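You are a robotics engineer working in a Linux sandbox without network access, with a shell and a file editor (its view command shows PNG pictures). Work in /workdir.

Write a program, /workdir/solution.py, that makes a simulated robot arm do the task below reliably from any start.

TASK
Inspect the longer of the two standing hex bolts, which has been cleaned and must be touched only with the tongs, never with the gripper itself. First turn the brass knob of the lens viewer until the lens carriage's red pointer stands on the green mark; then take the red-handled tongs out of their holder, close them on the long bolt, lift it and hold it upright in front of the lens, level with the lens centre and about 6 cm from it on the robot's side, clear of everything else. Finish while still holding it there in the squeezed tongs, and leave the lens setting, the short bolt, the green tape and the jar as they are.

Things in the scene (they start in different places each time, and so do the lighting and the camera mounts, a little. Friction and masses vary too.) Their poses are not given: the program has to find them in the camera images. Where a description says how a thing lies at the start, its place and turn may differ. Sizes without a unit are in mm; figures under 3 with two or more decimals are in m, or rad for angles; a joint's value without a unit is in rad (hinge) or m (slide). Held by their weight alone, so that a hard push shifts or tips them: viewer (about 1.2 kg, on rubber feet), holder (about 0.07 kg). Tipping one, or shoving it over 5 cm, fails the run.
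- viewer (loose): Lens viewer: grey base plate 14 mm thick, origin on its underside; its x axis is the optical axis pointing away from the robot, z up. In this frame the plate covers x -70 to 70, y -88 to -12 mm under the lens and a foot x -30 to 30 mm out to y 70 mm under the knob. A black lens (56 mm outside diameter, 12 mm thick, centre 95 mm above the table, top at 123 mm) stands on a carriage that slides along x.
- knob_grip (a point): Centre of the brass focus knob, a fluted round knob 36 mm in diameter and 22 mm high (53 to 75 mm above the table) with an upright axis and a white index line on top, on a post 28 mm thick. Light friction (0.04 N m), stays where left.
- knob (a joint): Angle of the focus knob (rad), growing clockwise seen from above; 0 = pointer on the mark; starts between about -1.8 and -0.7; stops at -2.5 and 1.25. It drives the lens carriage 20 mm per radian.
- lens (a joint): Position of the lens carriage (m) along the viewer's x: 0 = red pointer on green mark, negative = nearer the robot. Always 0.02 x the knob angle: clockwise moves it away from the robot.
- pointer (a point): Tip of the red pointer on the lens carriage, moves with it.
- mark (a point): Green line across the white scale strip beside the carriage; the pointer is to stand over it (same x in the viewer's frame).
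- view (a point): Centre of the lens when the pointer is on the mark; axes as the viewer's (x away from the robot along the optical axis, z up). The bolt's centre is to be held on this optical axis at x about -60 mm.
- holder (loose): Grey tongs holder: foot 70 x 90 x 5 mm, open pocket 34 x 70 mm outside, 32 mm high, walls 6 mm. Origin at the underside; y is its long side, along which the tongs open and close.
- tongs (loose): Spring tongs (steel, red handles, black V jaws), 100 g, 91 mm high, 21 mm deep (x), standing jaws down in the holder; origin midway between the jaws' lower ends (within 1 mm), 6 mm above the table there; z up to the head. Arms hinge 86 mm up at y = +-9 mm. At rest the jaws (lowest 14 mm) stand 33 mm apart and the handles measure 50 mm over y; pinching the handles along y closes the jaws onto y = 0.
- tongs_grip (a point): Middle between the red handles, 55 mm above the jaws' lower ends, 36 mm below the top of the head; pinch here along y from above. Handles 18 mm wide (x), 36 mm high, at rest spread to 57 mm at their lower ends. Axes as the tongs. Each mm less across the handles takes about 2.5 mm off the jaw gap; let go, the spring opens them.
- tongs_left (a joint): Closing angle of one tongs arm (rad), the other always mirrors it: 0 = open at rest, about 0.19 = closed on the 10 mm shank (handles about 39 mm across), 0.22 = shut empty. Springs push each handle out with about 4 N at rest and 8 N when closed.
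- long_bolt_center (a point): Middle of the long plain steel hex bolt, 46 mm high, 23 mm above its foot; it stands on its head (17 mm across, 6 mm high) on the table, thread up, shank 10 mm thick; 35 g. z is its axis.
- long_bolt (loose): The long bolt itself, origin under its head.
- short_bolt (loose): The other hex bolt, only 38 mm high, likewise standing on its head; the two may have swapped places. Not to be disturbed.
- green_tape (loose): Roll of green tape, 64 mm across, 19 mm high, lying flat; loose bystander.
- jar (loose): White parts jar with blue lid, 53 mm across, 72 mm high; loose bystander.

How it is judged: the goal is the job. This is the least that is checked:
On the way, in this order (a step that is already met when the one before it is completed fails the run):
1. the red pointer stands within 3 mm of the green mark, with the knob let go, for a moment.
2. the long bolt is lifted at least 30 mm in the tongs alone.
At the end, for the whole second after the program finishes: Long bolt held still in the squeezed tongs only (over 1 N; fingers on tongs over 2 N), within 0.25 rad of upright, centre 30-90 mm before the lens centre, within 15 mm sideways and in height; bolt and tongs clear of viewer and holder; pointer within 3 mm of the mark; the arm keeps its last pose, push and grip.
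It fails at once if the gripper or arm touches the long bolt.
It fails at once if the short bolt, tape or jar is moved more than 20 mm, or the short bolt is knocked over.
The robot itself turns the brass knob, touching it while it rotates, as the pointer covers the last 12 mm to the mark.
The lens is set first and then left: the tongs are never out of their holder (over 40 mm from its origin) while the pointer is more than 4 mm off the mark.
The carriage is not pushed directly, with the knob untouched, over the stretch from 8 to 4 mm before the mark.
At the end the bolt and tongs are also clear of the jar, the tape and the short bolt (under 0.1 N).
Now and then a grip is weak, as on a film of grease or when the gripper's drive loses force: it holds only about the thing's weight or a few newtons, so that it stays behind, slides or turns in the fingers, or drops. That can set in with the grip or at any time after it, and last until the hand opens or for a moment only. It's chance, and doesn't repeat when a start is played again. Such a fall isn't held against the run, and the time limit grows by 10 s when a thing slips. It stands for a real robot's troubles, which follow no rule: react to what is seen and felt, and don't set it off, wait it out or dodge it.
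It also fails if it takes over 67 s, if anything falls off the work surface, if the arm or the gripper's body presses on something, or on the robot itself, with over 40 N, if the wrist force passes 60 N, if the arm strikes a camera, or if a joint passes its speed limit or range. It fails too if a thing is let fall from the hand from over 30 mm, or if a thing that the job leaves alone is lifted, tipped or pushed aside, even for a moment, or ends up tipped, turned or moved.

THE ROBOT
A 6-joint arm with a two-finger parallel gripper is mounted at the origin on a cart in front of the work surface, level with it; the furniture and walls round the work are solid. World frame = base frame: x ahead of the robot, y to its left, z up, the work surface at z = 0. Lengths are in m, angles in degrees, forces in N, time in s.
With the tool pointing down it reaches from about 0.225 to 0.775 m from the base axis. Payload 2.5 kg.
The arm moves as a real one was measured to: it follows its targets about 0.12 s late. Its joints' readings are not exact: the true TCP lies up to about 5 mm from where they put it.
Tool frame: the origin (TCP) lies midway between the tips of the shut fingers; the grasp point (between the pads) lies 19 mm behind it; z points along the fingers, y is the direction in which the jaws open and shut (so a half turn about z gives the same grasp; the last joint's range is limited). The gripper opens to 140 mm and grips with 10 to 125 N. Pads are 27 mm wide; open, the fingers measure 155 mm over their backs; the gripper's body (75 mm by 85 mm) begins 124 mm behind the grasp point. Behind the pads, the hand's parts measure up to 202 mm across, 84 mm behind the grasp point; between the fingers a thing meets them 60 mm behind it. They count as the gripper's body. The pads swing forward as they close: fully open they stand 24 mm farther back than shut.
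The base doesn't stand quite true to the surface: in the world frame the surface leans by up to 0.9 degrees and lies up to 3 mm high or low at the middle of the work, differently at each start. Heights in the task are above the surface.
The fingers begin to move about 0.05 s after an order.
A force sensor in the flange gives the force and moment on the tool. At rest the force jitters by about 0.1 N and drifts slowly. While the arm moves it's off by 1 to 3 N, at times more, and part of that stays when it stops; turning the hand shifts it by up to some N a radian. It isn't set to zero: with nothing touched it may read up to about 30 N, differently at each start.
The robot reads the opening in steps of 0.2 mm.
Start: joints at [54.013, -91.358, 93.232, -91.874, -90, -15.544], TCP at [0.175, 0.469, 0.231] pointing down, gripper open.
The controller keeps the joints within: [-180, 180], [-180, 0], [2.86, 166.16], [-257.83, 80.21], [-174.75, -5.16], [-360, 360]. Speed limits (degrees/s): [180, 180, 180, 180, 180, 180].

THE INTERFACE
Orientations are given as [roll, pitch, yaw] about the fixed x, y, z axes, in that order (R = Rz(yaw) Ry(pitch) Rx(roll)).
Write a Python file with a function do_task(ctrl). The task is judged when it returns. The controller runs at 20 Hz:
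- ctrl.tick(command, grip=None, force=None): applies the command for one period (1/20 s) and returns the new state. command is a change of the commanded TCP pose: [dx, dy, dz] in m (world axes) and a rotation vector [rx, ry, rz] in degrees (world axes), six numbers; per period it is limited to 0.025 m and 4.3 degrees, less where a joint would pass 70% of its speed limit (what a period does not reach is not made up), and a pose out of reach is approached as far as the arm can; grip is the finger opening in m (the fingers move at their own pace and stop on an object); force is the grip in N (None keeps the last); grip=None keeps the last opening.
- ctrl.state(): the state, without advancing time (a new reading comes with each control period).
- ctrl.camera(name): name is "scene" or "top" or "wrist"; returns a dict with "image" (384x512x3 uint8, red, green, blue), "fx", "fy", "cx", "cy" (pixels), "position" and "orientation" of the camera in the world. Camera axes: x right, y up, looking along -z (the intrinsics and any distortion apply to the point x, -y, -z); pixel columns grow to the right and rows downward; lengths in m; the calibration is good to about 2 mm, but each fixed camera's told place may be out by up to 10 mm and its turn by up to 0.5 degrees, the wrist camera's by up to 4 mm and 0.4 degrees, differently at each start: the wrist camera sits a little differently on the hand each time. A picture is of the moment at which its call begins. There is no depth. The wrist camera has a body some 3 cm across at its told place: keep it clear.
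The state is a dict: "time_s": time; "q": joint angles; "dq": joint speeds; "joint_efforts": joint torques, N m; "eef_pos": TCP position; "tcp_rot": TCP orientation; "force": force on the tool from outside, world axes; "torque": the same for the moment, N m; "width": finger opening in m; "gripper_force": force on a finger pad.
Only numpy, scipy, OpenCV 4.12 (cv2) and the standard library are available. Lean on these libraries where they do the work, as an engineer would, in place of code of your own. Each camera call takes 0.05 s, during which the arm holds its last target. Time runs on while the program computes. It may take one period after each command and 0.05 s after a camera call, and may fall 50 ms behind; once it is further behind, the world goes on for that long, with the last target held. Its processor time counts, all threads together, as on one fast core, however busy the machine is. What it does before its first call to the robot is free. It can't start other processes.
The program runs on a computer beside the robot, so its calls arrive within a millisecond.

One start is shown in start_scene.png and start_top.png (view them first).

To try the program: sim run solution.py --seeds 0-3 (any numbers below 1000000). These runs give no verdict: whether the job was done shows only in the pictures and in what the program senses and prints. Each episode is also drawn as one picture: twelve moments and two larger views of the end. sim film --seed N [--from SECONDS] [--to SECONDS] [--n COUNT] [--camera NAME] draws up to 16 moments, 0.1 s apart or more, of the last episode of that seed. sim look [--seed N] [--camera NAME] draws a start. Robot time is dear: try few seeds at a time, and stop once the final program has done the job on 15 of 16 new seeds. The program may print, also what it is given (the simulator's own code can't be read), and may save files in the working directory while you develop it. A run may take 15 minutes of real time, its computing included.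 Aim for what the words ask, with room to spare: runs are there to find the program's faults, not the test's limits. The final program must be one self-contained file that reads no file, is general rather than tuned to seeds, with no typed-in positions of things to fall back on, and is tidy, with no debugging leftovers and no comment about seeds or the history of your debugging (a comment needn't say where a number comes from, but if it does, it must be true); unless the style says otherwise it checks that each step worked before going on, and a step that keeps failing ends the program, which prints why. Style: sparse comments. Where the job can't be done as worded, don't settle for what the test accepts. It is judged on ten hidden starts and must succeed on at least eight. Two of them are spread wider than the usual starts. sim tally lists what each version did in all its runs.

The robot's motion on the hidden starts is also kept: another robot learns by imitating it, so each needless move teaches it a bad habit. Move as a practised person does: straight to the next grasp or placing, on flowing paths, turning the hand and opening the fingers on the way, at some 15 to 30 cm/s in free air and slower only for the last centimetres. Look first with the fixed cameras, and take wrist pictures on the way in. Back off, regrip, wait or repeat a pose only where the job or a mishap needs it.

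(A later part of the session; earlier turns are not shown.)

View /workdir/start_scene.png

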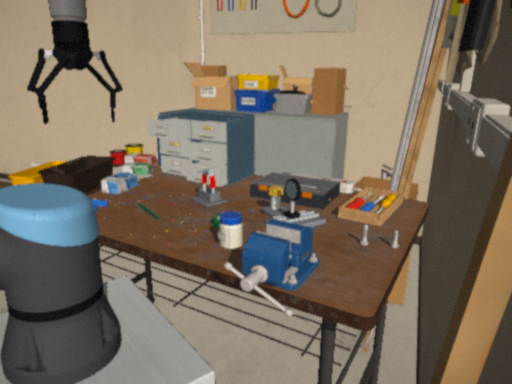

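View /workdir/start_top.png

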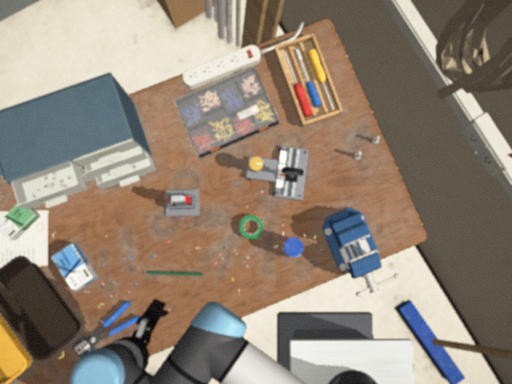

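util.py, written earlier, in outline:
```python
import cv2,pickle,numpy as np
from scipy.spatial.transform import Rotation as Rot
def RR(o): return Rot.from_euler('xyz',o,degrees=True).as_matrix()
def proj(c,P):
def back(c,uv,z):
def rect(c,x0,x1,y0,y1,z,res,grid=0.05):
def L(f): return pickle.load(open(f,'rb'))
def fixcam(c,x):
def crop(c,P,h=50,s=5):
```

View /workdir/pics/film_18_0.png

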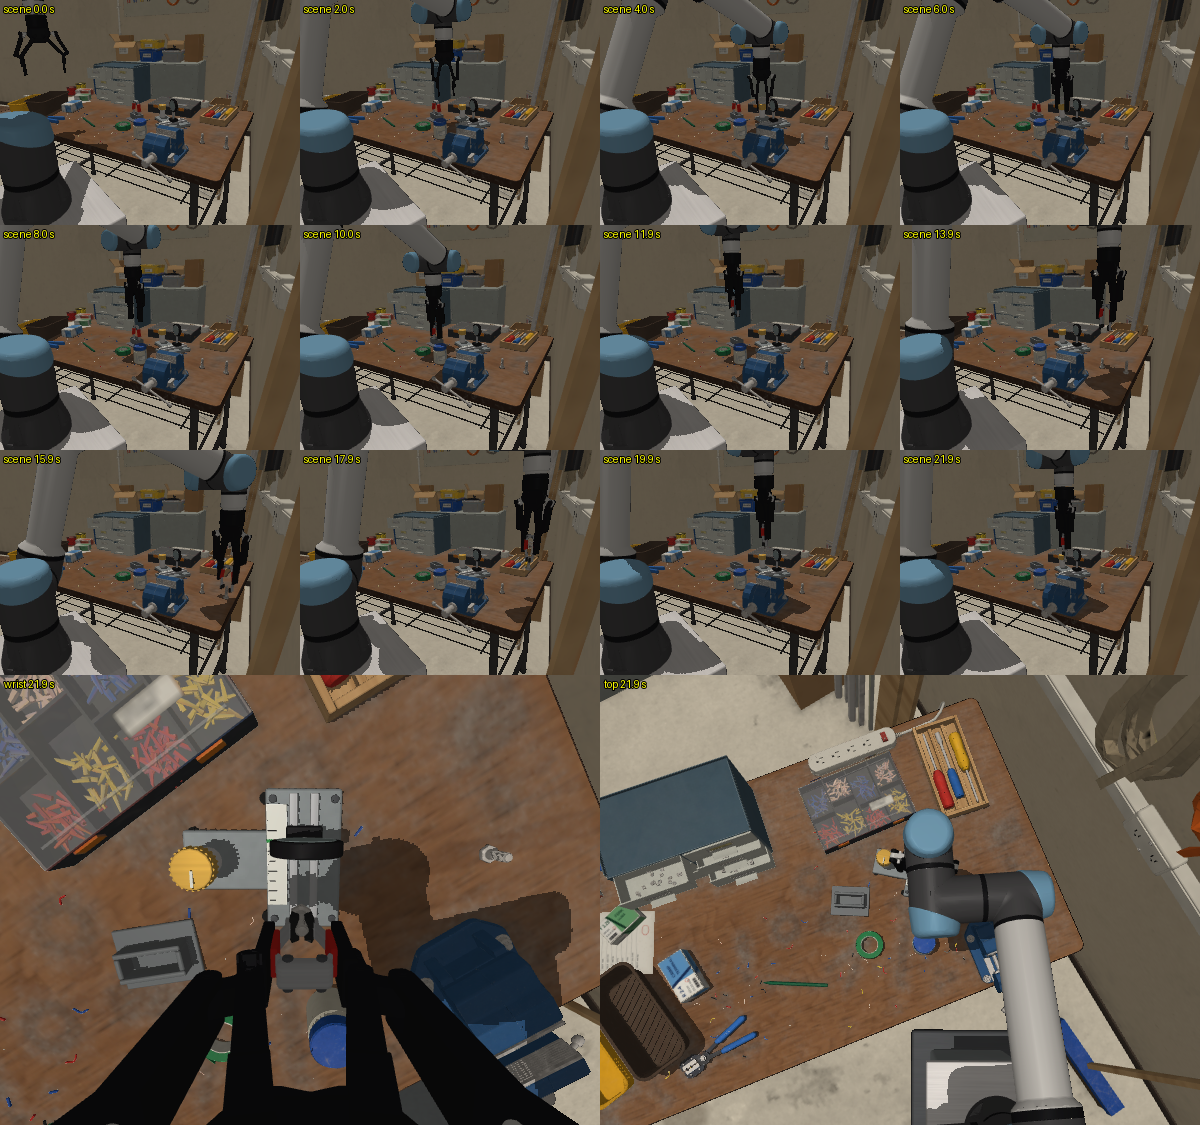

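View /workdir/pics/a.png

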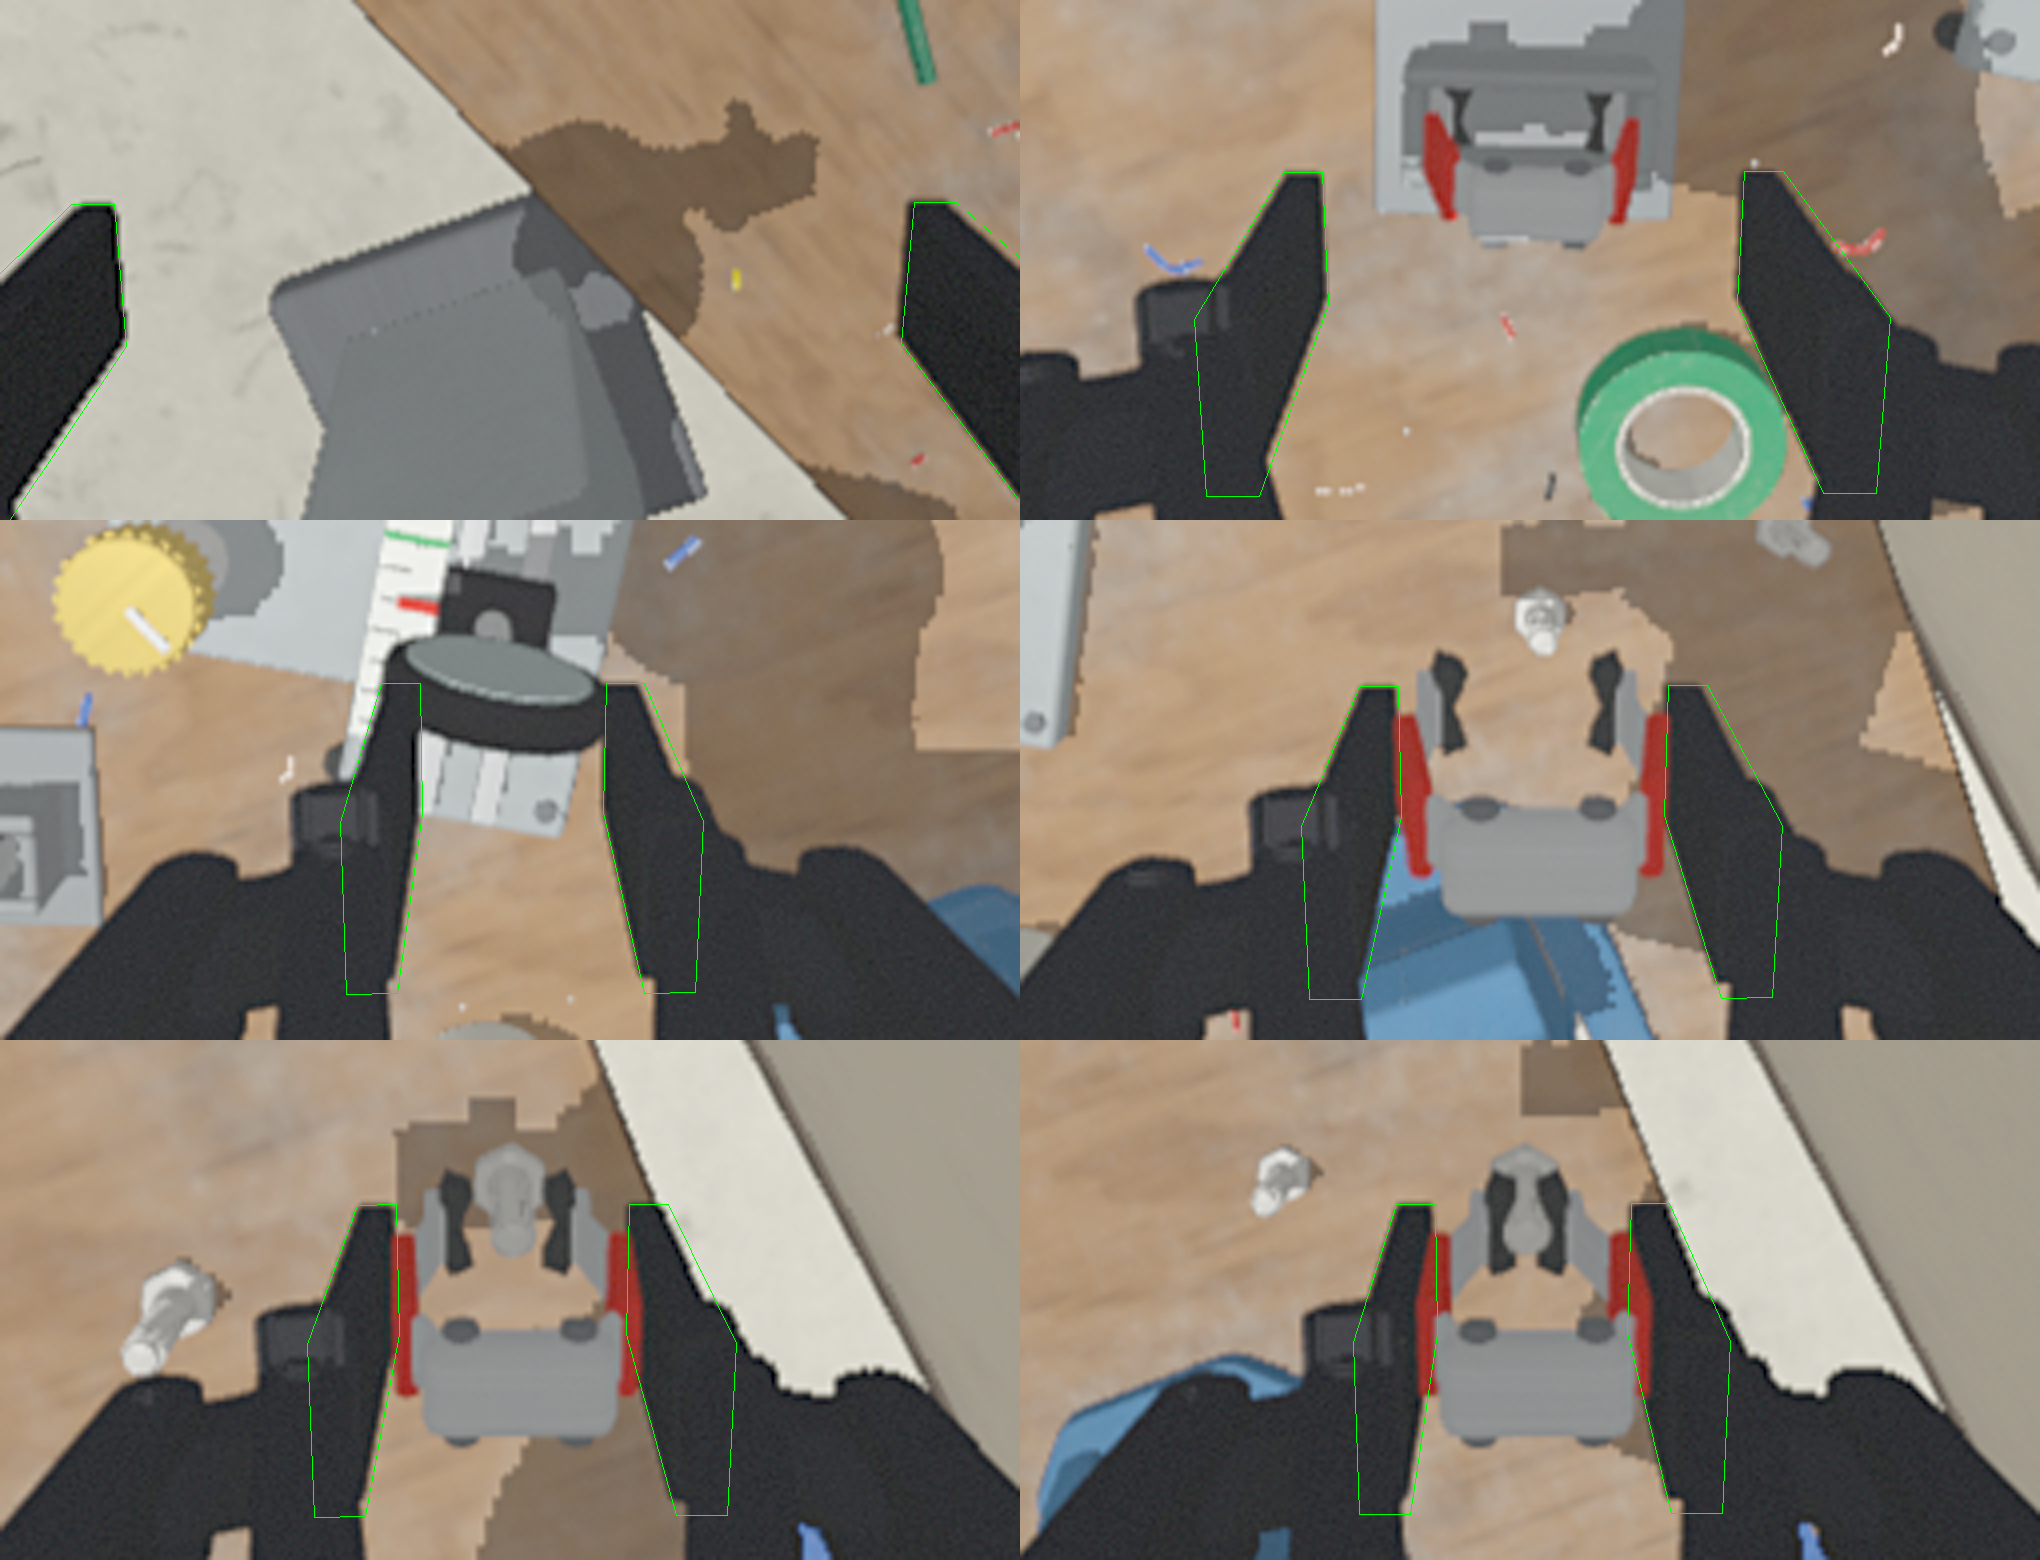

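```bash
cd /workdir; cat > part1.py <<'E'
"""Set the lens viewer, take the tongs and hold the long bolt in front of the lens."""
import itertools

import cv2
import numpy as np
from scipy.spatial.transform import Rotation

cv2.setNumThreads(1)

MM = 1e-3
DEG = np.pi / 180
UP = np.array([0.0, 0.0, 1.0])


class Failure(Exception):
    pass


# ---------------------------------------------------------------- shapes

def box(xs, ys, zs):
    return np.array(list(itertools.product(xs, ys, zs)), float) * MM


def cylinder(radius, zs, y=0.0):
    angles = np.linspace(0, 2 * np.pi, 20, endpoint=False)
    return np.array([[radius * np.cos(a), y + radius * np.sin(a), z] for a in angles for z in zs]) * MM


def turn(axis, angle):
    return cv2.Rodrigues(np.eye(3)["xyz".index(axis)] * angle)[0]


def place(points, pose):
    """Points of an upright thing whose pose is x, y, z, yaw."""
    return points @ turn("z", pose[3]).T + pose[:3]


KNOB_AXIS = np.array([0, 44.5, 0]) * MM
KNOB = cylinder(18.3, [53, 75], y=44.5)
MARK_X = 19.5 * MM
MARK = box([-1.2, 1.2], [-34, -13.3], [15.5]) + [MARK_X, 0, 0]
POINTER = box([-1.3, 1.3], [-33.8, -22.4], [22.8, 26.3]) + [MARK_X, 0, 0]
LENS_CENTRE = np.array([MARK_X, -50 * MM, 95 * MM])
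LENS = cylinder(28, [-6, 6])[:, [2, 0, 1]] + LENS_CENTRE
LENS_TRAVEL = 20 * MM  # per radian of the knob

HINGE = np.array([0, 9, 86]) * MM
HEAD = box([-9, 9], [-17, 17], [80, 91])
HANDLE = np.r_[box([-8.4, 8.4], [24.3, 27.3], [39.3]), box([-8.4, 8.4], [18, 21], [71.5])]
BLADE = np.r_[box([-7, 7], [22.5, 25], [2]), box([-7, 7], [23.5, 26.5], [39.3])]
JAW = [np.r_[box([0], [21, 24], [0]), box([0], [18.5, 21.5], [14]),
             box([end], [19, 22], [0]), box([end], [16.5, 19.5], [14])] for end in (-10.5, 10.5)]

LONG, SHORT = 46 * MM, 38 * MM
BOLT_HEAD = cylinder(9.2, [0.5, 5.5])
SHANK = cylinder(4.8, [0, 1000])


def pad_retreat(width):
    """How far the finger tips stand behind the TCP at this opening."""
    return 0.1 * (0.9987 - np.sqrt(1 - (width / 0.2 - 0.05) ** 2))


# A model maps parameters to convex parts (colour, points), those in front first.
# A part without a colour only hides others.

def viewer_model(x):
    """x, y, z, yaw and the pointer's offset from the mark."""
    slide = [x[4], 0, 0]
    return [("yellow", place(KNOB, x)), (None, place(LENS + slide, x)),
            ("red", place(POINTER + slide, x)), ("green", place(MARK, x))]


def tongs_parts(closing):
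    def both(colour, points):
        points = (points - HINGE) @ turn("x", -closing).T + HINGE
        return [(colour, points), (colour, points * [1, -1, 1])]
    return [(None, HEAD), *both("red", HANDLE), *both(None, BLADE), *both("black", JAW[0]), *both("black", JAW[1])]


def standing_tongs_model(x):
    """x, y, z, yaw."""
    return [(colour, place(points, x)) for colour, points in tongs_parts(0.0)[:3]]


def bolt_model(x):
    """x, y, z of the foot and the height."""
    return [("grey", SHANK * [1, 1, x[3] - 6 * MM] + [0, 0, 5.5 * MM] + x[:3]), ("grey", BOLT_HEAD + x[:3])]


# ---------------------------------------------------------------- pictures

class Picture:
    def __init__(self, shot, mount=np.zeros(6)):
        """mount: the camera's shift and rotation vector from its told pose, in its own axes."""
        told = Rotation.from_euler("xyz", shot["orientation"], degrees=True).as_matrix()
        self.image = shot["image"]
        self.position = shot["position"] + told @ mount[:3]
        self.rotation = told @ cv2.Rodrigues(mount[3:])[0]
        self.focal = np.array([shot["fx"], -shot["fy"]])
        self.centre = np.array([shot["cx"], shot["cy"]])
        self.black = np.percentile(self.image[-100::4, ::4, 1], 15)
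        self.hidden = []

    def project(self, points):
        local = (points - self.position) @ self.rotation
        return self.centre - self.focal * local[..., :2] / local[..., 2:]

    def point_at(self, pixel, z):
        ray = self.rotation @ np.append((pixel - self.centre) / self.focal, -1)
        return self.position + ray * (z - self.position[2]) / ray[2]

    def sample(self, pixels):
        pixels = pixels.astype(np.float32)
        return cv2.remap(self.image, pixels[..., 0], pixels[..., 1], cv2.INTER_LINEAR).astype(np.float32)

    def likeness(self, rgb, colour):
        """Positive where the colour matches; ratios, so that shadows do not matter."""
        r, g, b = rgb[..., 0] + 1, rgb[..., 1] + 1, rgb[..., 2] + 1
        if colour == "red":
            return (r - g - 4) / r - 0.48
        if colour == "yellow":
            return (2 * g - r - b - 4) / r - 0.12
        if colour == "green":
            return (g - r - 3) / g - 0.15
        if colour == "blue":
            return (b - r - 5) / b - 0.25
        if colour == "grey":
            return np.minimum(0.25 - np.abs(r - b) / r, (g - self.black - 25) / 100)
        return (self.black + 28 - np.maximum(r, np.maximum(g, b))) / 100


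def outline(pixels):
    """Corner indices of the convex outline and the outward normal of each side."""
    corners = cv2.convexHull(pixels.astype(np.float32), returnPoints=False)[:, 0]
    sides = pixels[np.roll(corners, -1)] - pixels[corners]
    lengths = np.linalg.norm(sides, axis=1) + 1e-9
    return corners, lengths, sides[:, ::-1] * [1, -1] / lengths[:, None]


def covered(points, pixels, corners, normals):
    return ((points @ normals.T - np.sum(pixels[corners] * normals, axis=1)) < 0).all(axis=1)


def find_edges(picture, parts, reach, trust_black):
    """Search the picture across the model's visible outline for the edges of its colours."""
    shapes = []
    for colour, points in picture.hidden + parts:
        pixels = picture.project(points)
        shapes.append((colour, pixels, *outline(pixels)))
    steps = np.arange(-reach, reach + 2.1, 0.5)
    for index, (colour, pixels, corners, lengths, normals) in enumerate(shapes):
        if colour is None:
            continue
        ends = np.cumsum(lengths)
        along = (np.arange(40) + 0.5) / 40 * ends[-1]
        side = np.searchsorted(ends, along)
        share = ((ends[side] - along) / lengths[side])[:, None]
        a, b, normal = corners[side], np.roll(corners, -1)[side], normals[side]
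        spots = share * pixels[a] + (1 - share) * pixels[b]
        visible = ((spots > 4) & (spots < np.array(picture.image.shape[1::-1]) - 5)).all(axis=1)
        for other, (tint, *shape) in enumerate(shapes):
            if other < index or (other > index and tint == colour):
                visible &= ~covered(spots + normal, shape[0], shape[1], shape[3])
        rgb = picture.sample(spots[:, None] + steps[:, None] * normal[:, None])
        score = picture.likeness(rgb, colour)
        edge = (score[:, :-4] > 0) & (score[:, 1:-3] <= 0) & (score[:, 3:-1] <= 0)
        if colour != "black" and not trust_black:
            edge &= picture.likeness(rgb[:, 4:], "black") < 0
        rows = np.flatnonzero(visible & edge.any(axis=1))
        k = np.where(edge, np.abs(steps[:-4]), np.inf)[rows].argmin(axis=1)
        gap = steps[k] + 0.5 * score[rows, k] / (score[rows, k] - score[rows, k + 1])
        yield index - len(picture.hidden), a[rows], b[rows], share[rows], normal[rows], gap


def fit(model, start, spread, pictures, reaches=(4, 2.5, 2), prior=None, trust_black=False):
    """Fit a model's outline to the pictures. Returns the parameters and, for the last
    picture, how many outline points of each part lie on an edge."""
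    x, spread = np.array(start, float), np.array(spread, float)
    prior = x.copy() if prior is None else prior
    for reach in reaches:
        parts = model(x)
        nudged = [model(x + step) for step in np.diag(spread * 0.01)]
        stacks = [np.array([points] + [n[i][1] for n in nudged]) for i, (_, points) in enumerate(parts)]
        slopes, gaps, owners = [], [], []
        for number, picture in enumerate(pictures):
            for part, a, b, share, normal, gap in find_edges(picture, parts, reach, trust_black):
                moved = picture.project(share * stacks[part][:, a] + (1 - share) * stacks[part][:, b])
                slopes.append(np.sum((moved[1:] - moved[0]) * normal, axis=2).T * 100)
                gaps.append(gap)
                owners.append(np.full(len(gap), part if number == len(pictures) - 1 else -1))
        slopes, gaps, owners = np.concatenate(slopes), np.concatenate(gaps), np.concatenate(owners)
        step = np.zeros(len(x))
        for scale in np.geomspace(reach, 0.6, 5):
            weighted = slopes.T / (1 + ((gaps - slopes @ step) / scale) ** 2)
            step = np.linalg.solve(weighted @ slopes + np.eye(len(x)), weighted @ gaps + (prior - x) / spread)
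        x += step * spread
    good = owners[(np.abs(gaps - slopes @ step) < 1) & (owners >= 0)]
    return x, np.bincount(good, minlength=len(parts))


def best_shift(picture, parts, reach):
    """Level shift that lays the parts on their colour, within reach pixels, and how well (0 to 1)."""
    parts = [(colour, points) for colour, points in parts if colour]
    points = np.concatenate([points for _, points in parts])
    pixels = picture.project(points)
    low, high = np.floor(pixels.min(axis=0) - 4), np.ceil(pixels.max(axis=0) + 4)
    if (low < 0).any() or (high > picture.image.shape[1::-1]).any():
        return np.zeros(3), 0.0
    stencil = np.zeros((high - low)[::-1].astype(int), np.uint8)
    for _, part in parts:
        cv2.fillConvexPoly(stencil, cv2.convexHull(np.int32((picture.project(part) - low) * 8)), 1, shift=3)
    rim = cv2.dilate(stencil, np.ones((7, 7), np.uint8)) - stencil
    window = np.stack(np.meshgrid(*[np.arange(a - reach, b + reach) for a, b in zip(low, high)]), axis=-1)
    mask = np.float32(picture.likeness(picture.sample(window), parts[0][0]) > 0)
    match = cv2.matchTemplate(mask, np.float32(stencil / stencil.sum() - rim / rim.sum()), cv2.TM_CCORR)
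    _, quality, _, spot = cv2.minMaxLoc(match)
    middle = points.mean(axis=0)
    return picture.point_at(picture.project(middle) + spot - reach, middle[2]) - middle, quality


def calibrate_mount(shot, state):
    """Where the wrist camera really sits, from the outline of the finger pads."""
    told = Picture(shot)
    half, tip = state["width"] / 2 / MM, -pad_retreat(state["width"]) / MM
    tool = Rotation.from_euler("xyz", state["tcp_rot"], degrees=True).as_matrix()
    pads = [box([-13.3, 13.3], [side * (half - 0.1), side * (half + 7)], [tip, tip - 45]) for side in (1, -1)]
    pads = [(pad @ tool.T + state["eef_pos"] - told.position) @ told.rotation for pad in pads]

    def model(x):
        return [("black", (pad - x[:3]) @ cv2.Rodrigues(x[3:])[0] @ told.rotation.T + told.position) for pad in pads]

    mount, support = fit(model, np.zeros(6), [2.5 * MM] * 3 + [0.25 * DEG] * 3, [told], (12, 8, 4, 2, 2))
    if support.min() < 12:
        raise Failure("the finger pads are not to be seen in the wrist picture")
    return mount


# ---------------------------------------------------------------- first look, with the fixed cameras

CELL = 3 * MM
PLAN = np.stack(np.meshgrid(np.arange(0.15, 0.85, CELL), np.arange(-0.45, 0.7, CELL), indexing="ij"), axis=-1)


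def plan_view(top, colour, z):
    """Map of where a colour lies at a height."""
    rgb = top.sample(top.project(np.dstack([PLAN, np.full(PLAN.shape[:2], z)])))
    if colour == "neutral":
        return np.clip((0.38 - np.abs(rgb[..., 0] - rgb[..., 2]) / (rgb[..., 0] + 10)) / 0.2, 0, 1)
    return np.clip(top.likeness(rgb, colour) / 0.2 + 0.5, 0, 1)


def find_thing(top, colour, height, marks, base, yaws):
    """Best x, y, z, yaw for a thing with coloured marks at a height, on a grey base."""
    tint, neutral = plan_view(top, colour, height), plan_view(top, "neutral", 10 * MM)
    half = 42
    likely = cv2.blur(tint, (17, 17)) * cv2.blur(neutral, (31, 31)) * (np.linalg.norm(PLAN, axis=2) < 0.8)
    layers = cv2.copyMakeBorder(np.dstack([tint, neutral]), *[half + 20] * 4, cv2.BORDER_CONSTANT)
    templates = []
    for yaw in yaws:
        planes = []
        for shapes in (marks, base):
            stencil = np.zeros((2 * half + 1,) * 2, np.uint8)
            for shape in shapes:
                cells = (shape @ turn("z", yaw).T)[:, 1::-1] / CELL + half
                cv2.fillConvexPoly(stencil, cv2.convexHull(np.int32(cells * 8)), 1, shift=3)
            rim = cv2.dilate(stencil, np.ones((7, 7), np.uint8)) - stencil
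            planes.append(np.float32(stencil / stencil.sum() - rim / rim.sum()))
        templates.append(np.dstack(planes))
    found = []
    for _ in range(4):
        j, i = cv2.minMaxLoc(likely)[3]
        cv2.circle(likely, (j, i), 20, 0, -1)
        window = layers[i:i + 2 * half + 41, j:j + 2 * half + 41]
        for yaw, template in zip(yaws, templates):
            _, quality, _, (dj, di) = cv2.minMaxLoc(cv2.matchTemplate(window, template, cv2.TM_CCORR))
            found.append((quality, *(PLAN[i, j] + np.array([di - 20, dj - 20]) * CELL), 0.0, yaw))
    quality, *pose = max(found)
    return np.array(pose), quality


def find_viewer(top):
    base = [box([-70, 70], [-88, -12], [0]) - KNOB_AXIS, box([-30, 30], [-12, 70], [0]) - KNOB_AXIS]
    pose, quality = find_thing(top, "yellow", 70 * MM, [KNOB - KNOB_AXIS], base, np.arange(-60, 61, 5) * DEG)
    print("viewer", quality)
    return np.r_[place(-KNOB_AXIS, pose), pose[3], -1.25 * LENS_TRAVEL]


def find_tongs(top):
    handles = [box([-9, 9], [side * 18, side * 28], [0]) for side in (1, -1)]
    pose, quality = find_thing(top, "red", 60 * MM, handles, [box([-35, 35], [-45, 45], [0])],
                               np.arange(-90, 90, 7.5) * DEG)
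    print("tongs", quality)
    return pose + [0, 0, 6 * MM, 0]
E
cat > t1.py <<'E'
from util import *
import time, part1 as S
np.set_printoptions(precision=2,suppress=True,linewidth=160)
ims=[];M=[]
for k in range(16):
    d=L('data/start_%d.pkl'%k); t=time.process_time()
    m=S.calibrate_mount(d['wrist'],d['state']); t1=time.process_time(); top=S.Picture(d['top'])
    v=S.find_viewer(top); g=S.find_tongs(top); t2=time.process_time()
    M.append(np.r_[m[:3]*1e3,m[3:]/S.DEG]); print(k,M[-1],v*[1e3,1e3,1e3,57.3,1e3],g*[1e3,1e3,1e3,57.3],round(t1-t,3),round(t2-t1,3))
    im=cv2.resize(d['top']['image'][100:280,130:430,::-1],None,fx=1.7,fy=1.7)
    for c,P in S.viewer_model(v)+S.standing_tongs_model(g): cv2.polylines(im,[cv2.convexHull(np.int32((top.project(P)-[130,100]+.5)*1.7))],True,(0,255,0))
    ims.append(im)
print(np.mean(M,0),np.std(M,0))
d=L('data/start_0.pkl');R=RR(d['wrist']['orientation']).T@RR(d['state']['tcp_rot']); print('BA',R@[.86,-3.23,3.26],R@[-.5,.13,-.03])
cv2.imwrite('pics/a.png',tile(ims,4))
E
python3 t1.py
```

View /workdir/pics/a.png

```text
viewer 1.3604788780212402
tongs 1.1043626070022583
0 [-0.34  2.   -1.92  0.09  0.08 -0.01] [610.27 214.18   0.   -10.   -25.  ] [525. 342.   6.   0.] 0.025 2.353
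Traceback (most recent call last):
  File "/workdir/t1.py", line 7, in <module>
    m=S.calibrate_mount(d['wrist'],d['state']); t1=time.process_time(); top=S.Picture(d['top'])
  File "/workdir/part1.py", line 236, in calibrate_mount
    raise Failure("the finger pads are not to be seen in the wrist picture")
part1.Failure: the finger pads are not to be seen in the wrist picture
```

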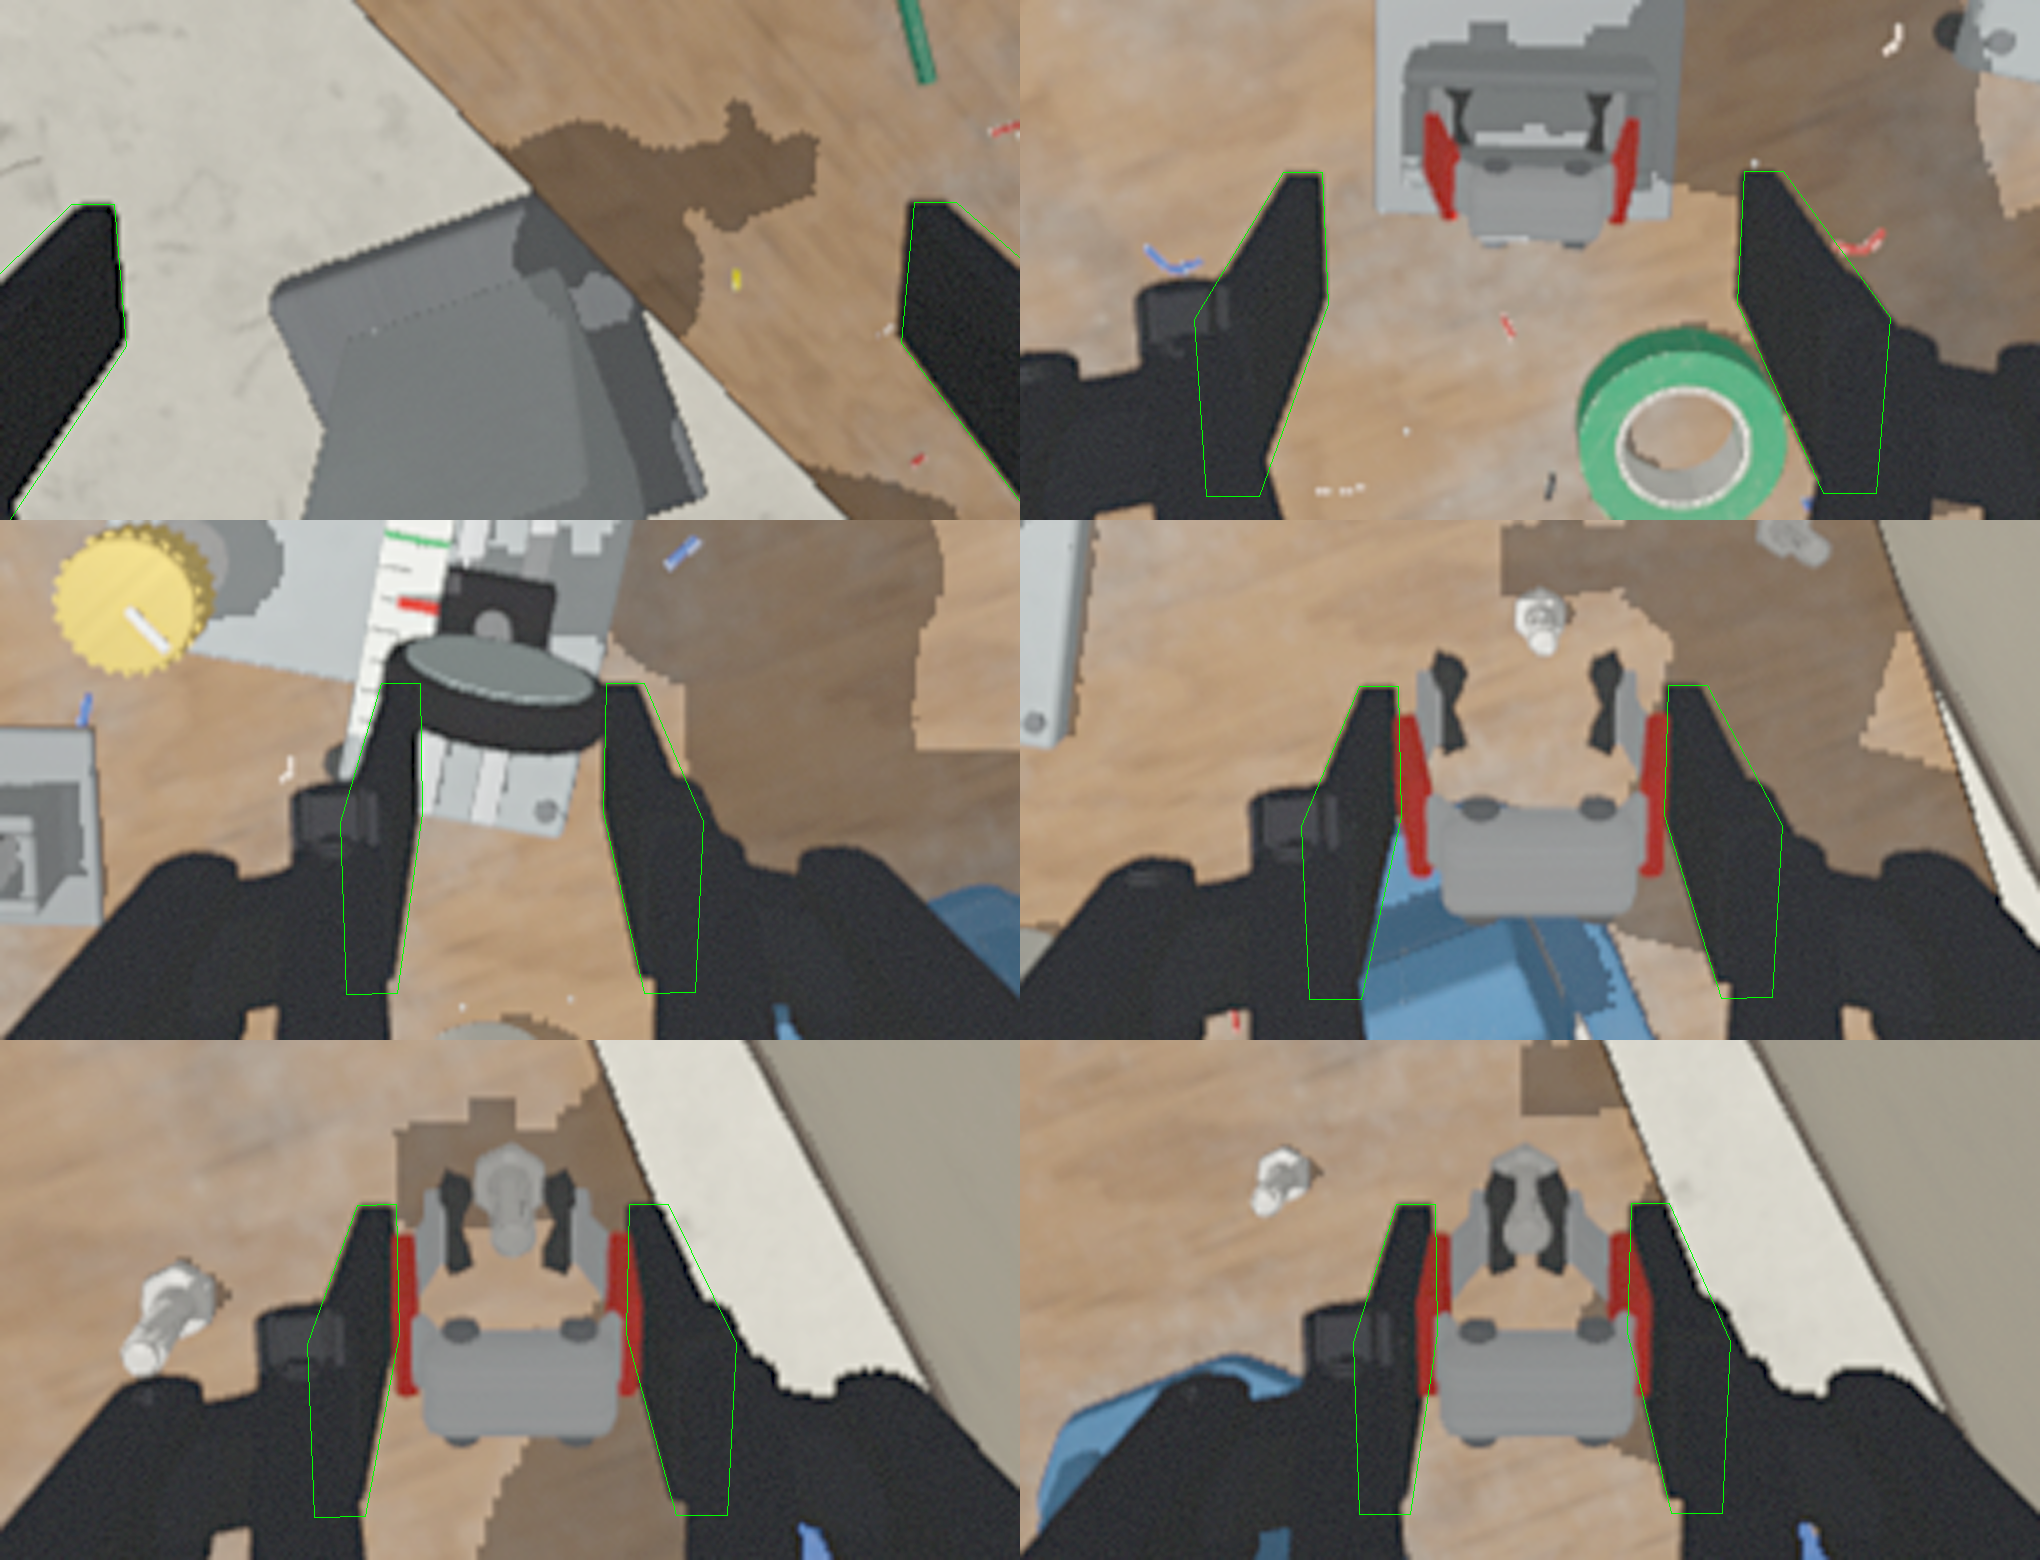

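```bash
cd /workdir; python3 -c "
from util import *
ims=[L('data/start_%d.pkl'%k)['wrist']['image'][...,::-1] for k in (1,4,9,13,14,15,5,10,6)]
for i in ims: print(i[232,160],i[232,365],i[330,40],i[330,470],i[378,260])
cv2.imwrite('pics/a.png',tile([(255*(i/255)**.7).astype(np.uint8) for i in ims],3))
import cProfile,part1 as S
top=S.Picture(L('data/start_0.pkl')['top'])
cProfile.run('S.find_viewer(top)',sort='tottime')
" | head -32
```

View /workdir/pics/a.png

```text
[108 127 137] [24 34 47] [11 10  9] [16 18 24] [13 13 13]
[31 34 34] [18 24 32] [11 10 12] [8 8 9] [ 9 10  8]
[52 57 58] [19 30 43] [8 7 7] [9 6 7] [11 12 11]
[47 52 54] [22 24 31] [21 22 23] [17 14 15] [15 13 14]
[39 45 49] [21 27 38] [14 13 12] [16 17 21] [14 14 12]
[156 166 168] [19 27 38] [18 19 20] [ 8 11 14] [15 15 15]
[12 10 10] [ 9  9 10] [9 9 8] [7 7 8] [9 6 9]
[14 14 13] [8 8 9] [22 19 19] [19 16 17] [19 15 17]
[9 9 7] [5 6 5] [10  8  8] [6 4 7] [3 3 3]
viewer 1.3604788780212402
         2161 function calls in 1.124 seconds

   Ordered by: internal time

   ncalls  tottime  percall  cumtime  percall filename:lineno(function)
      100    1.055    0.011    1.055    0.011 {matchTemplate}
        2    0.018    0.009    0.018    0.009 part1.py:106(project)
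        1    0.017    0.017    1.123    1.123 part1.py:254(find_thing)
       28    0.005    0.000    0.005    0.000 _shape_base_impl.py:676(dstack)
      101    0.004    0.000    0.004    0.000 {method 'reduce' of 'numpy.ufunc' objects}
       76    0.004    0.000    0.004    0.000 {Rodrigues}
      104    0.004    0.000    0.004    0.000 {minMaxLoc}
        2    0.003    0.001    0.003    0.001 {remap}
       50    0.002    0.000    0.002    0.000 {dilate}
      107    0.002    0.000    0.002    0.000 {built-in method numpy.array}
        4    0.001    0.000    0.001    0.000 {method 'astype' of 'numpy.ndarray' objects}
        1    0.001    0.001    0.001    0.001 part1.py:118(likeness)
        2    0.001    0.000    0.001    0.000 {blur}
        2    0.001    0.000    0.029    0.015 part1.py:246(plan_view)
       75    0.001    0.000    0.001    0.000 {fillConvexPoly}
        1    0.001    0.001    0.004    0.004 _linalg.py:2623(norm)
       76    0.001    0.000    0.005    0.000 part1.py:30(turn)
```

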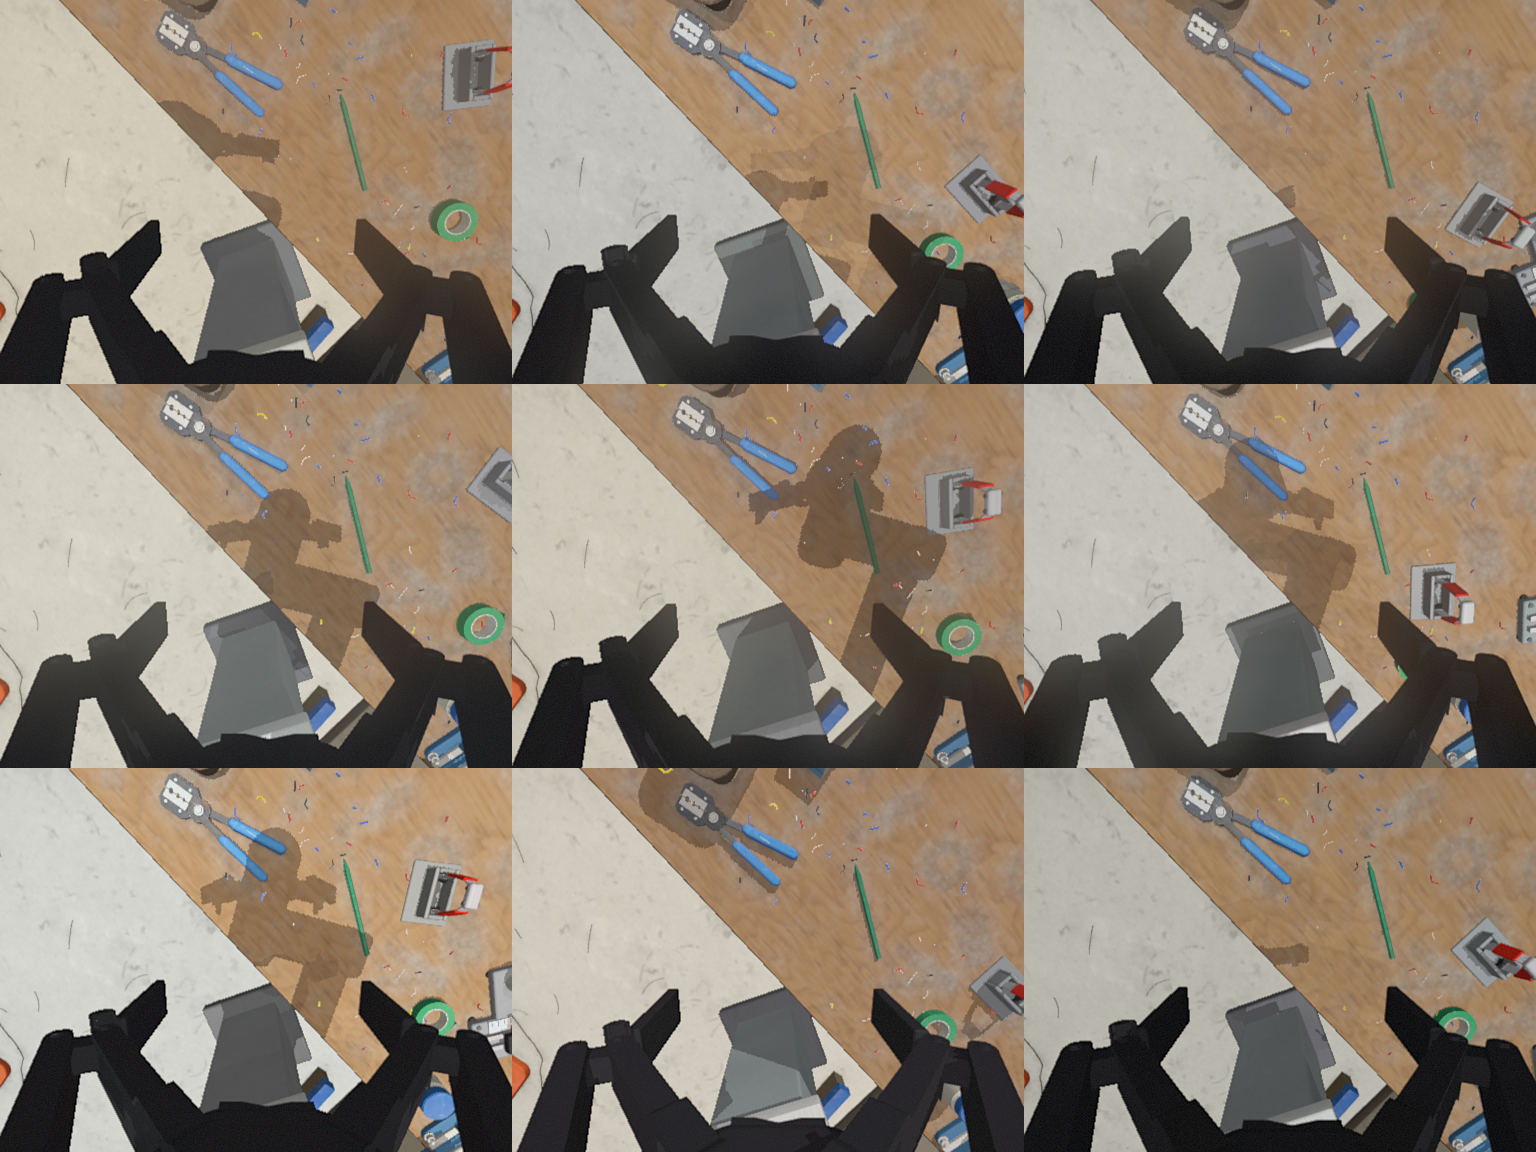

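```bash
cd /workdir; python3 - <<'E'
import cv2,numpy as np,time
from scipy import fft,signal
cv2.setNumThreads(1)
for n,m in((125,85),(96,64),(81,65),(128,65)):
  a=np.random.rand(n,n).astype('f');b=np.random.rand(m,m).astype('f')
  for name,f in (('mt',lambda:cv2.matchTemplate(a,b,cv2.TM_CCORR)),('f2d',lambda:cv2.filter2D(a,-1,b)),('sp',lambda:signal.fftconvolve(a,b,'valid'))):
    f();t=time.process_time()
    for i in range(20):f()
    print(n,m,name,round((time.process_time()-t)*50,2),'ms')
E
```

```text
125 85 mt 5.72 ms
125 85 f2d 10.95 ms
125 85 sp 1.27 ms
96 64 mt 4.58 ms
96 64 f2d 7.89 ms
96 64 sp 0.67 ms
81 65 mt 3.96 ms
81 65 f2d 7.67 ms
81 65 sp 0.59 ms
128 65 mt 6.39 ms
128 65 f2d 10.05 ms
128 65 sp 0.9 ms
```

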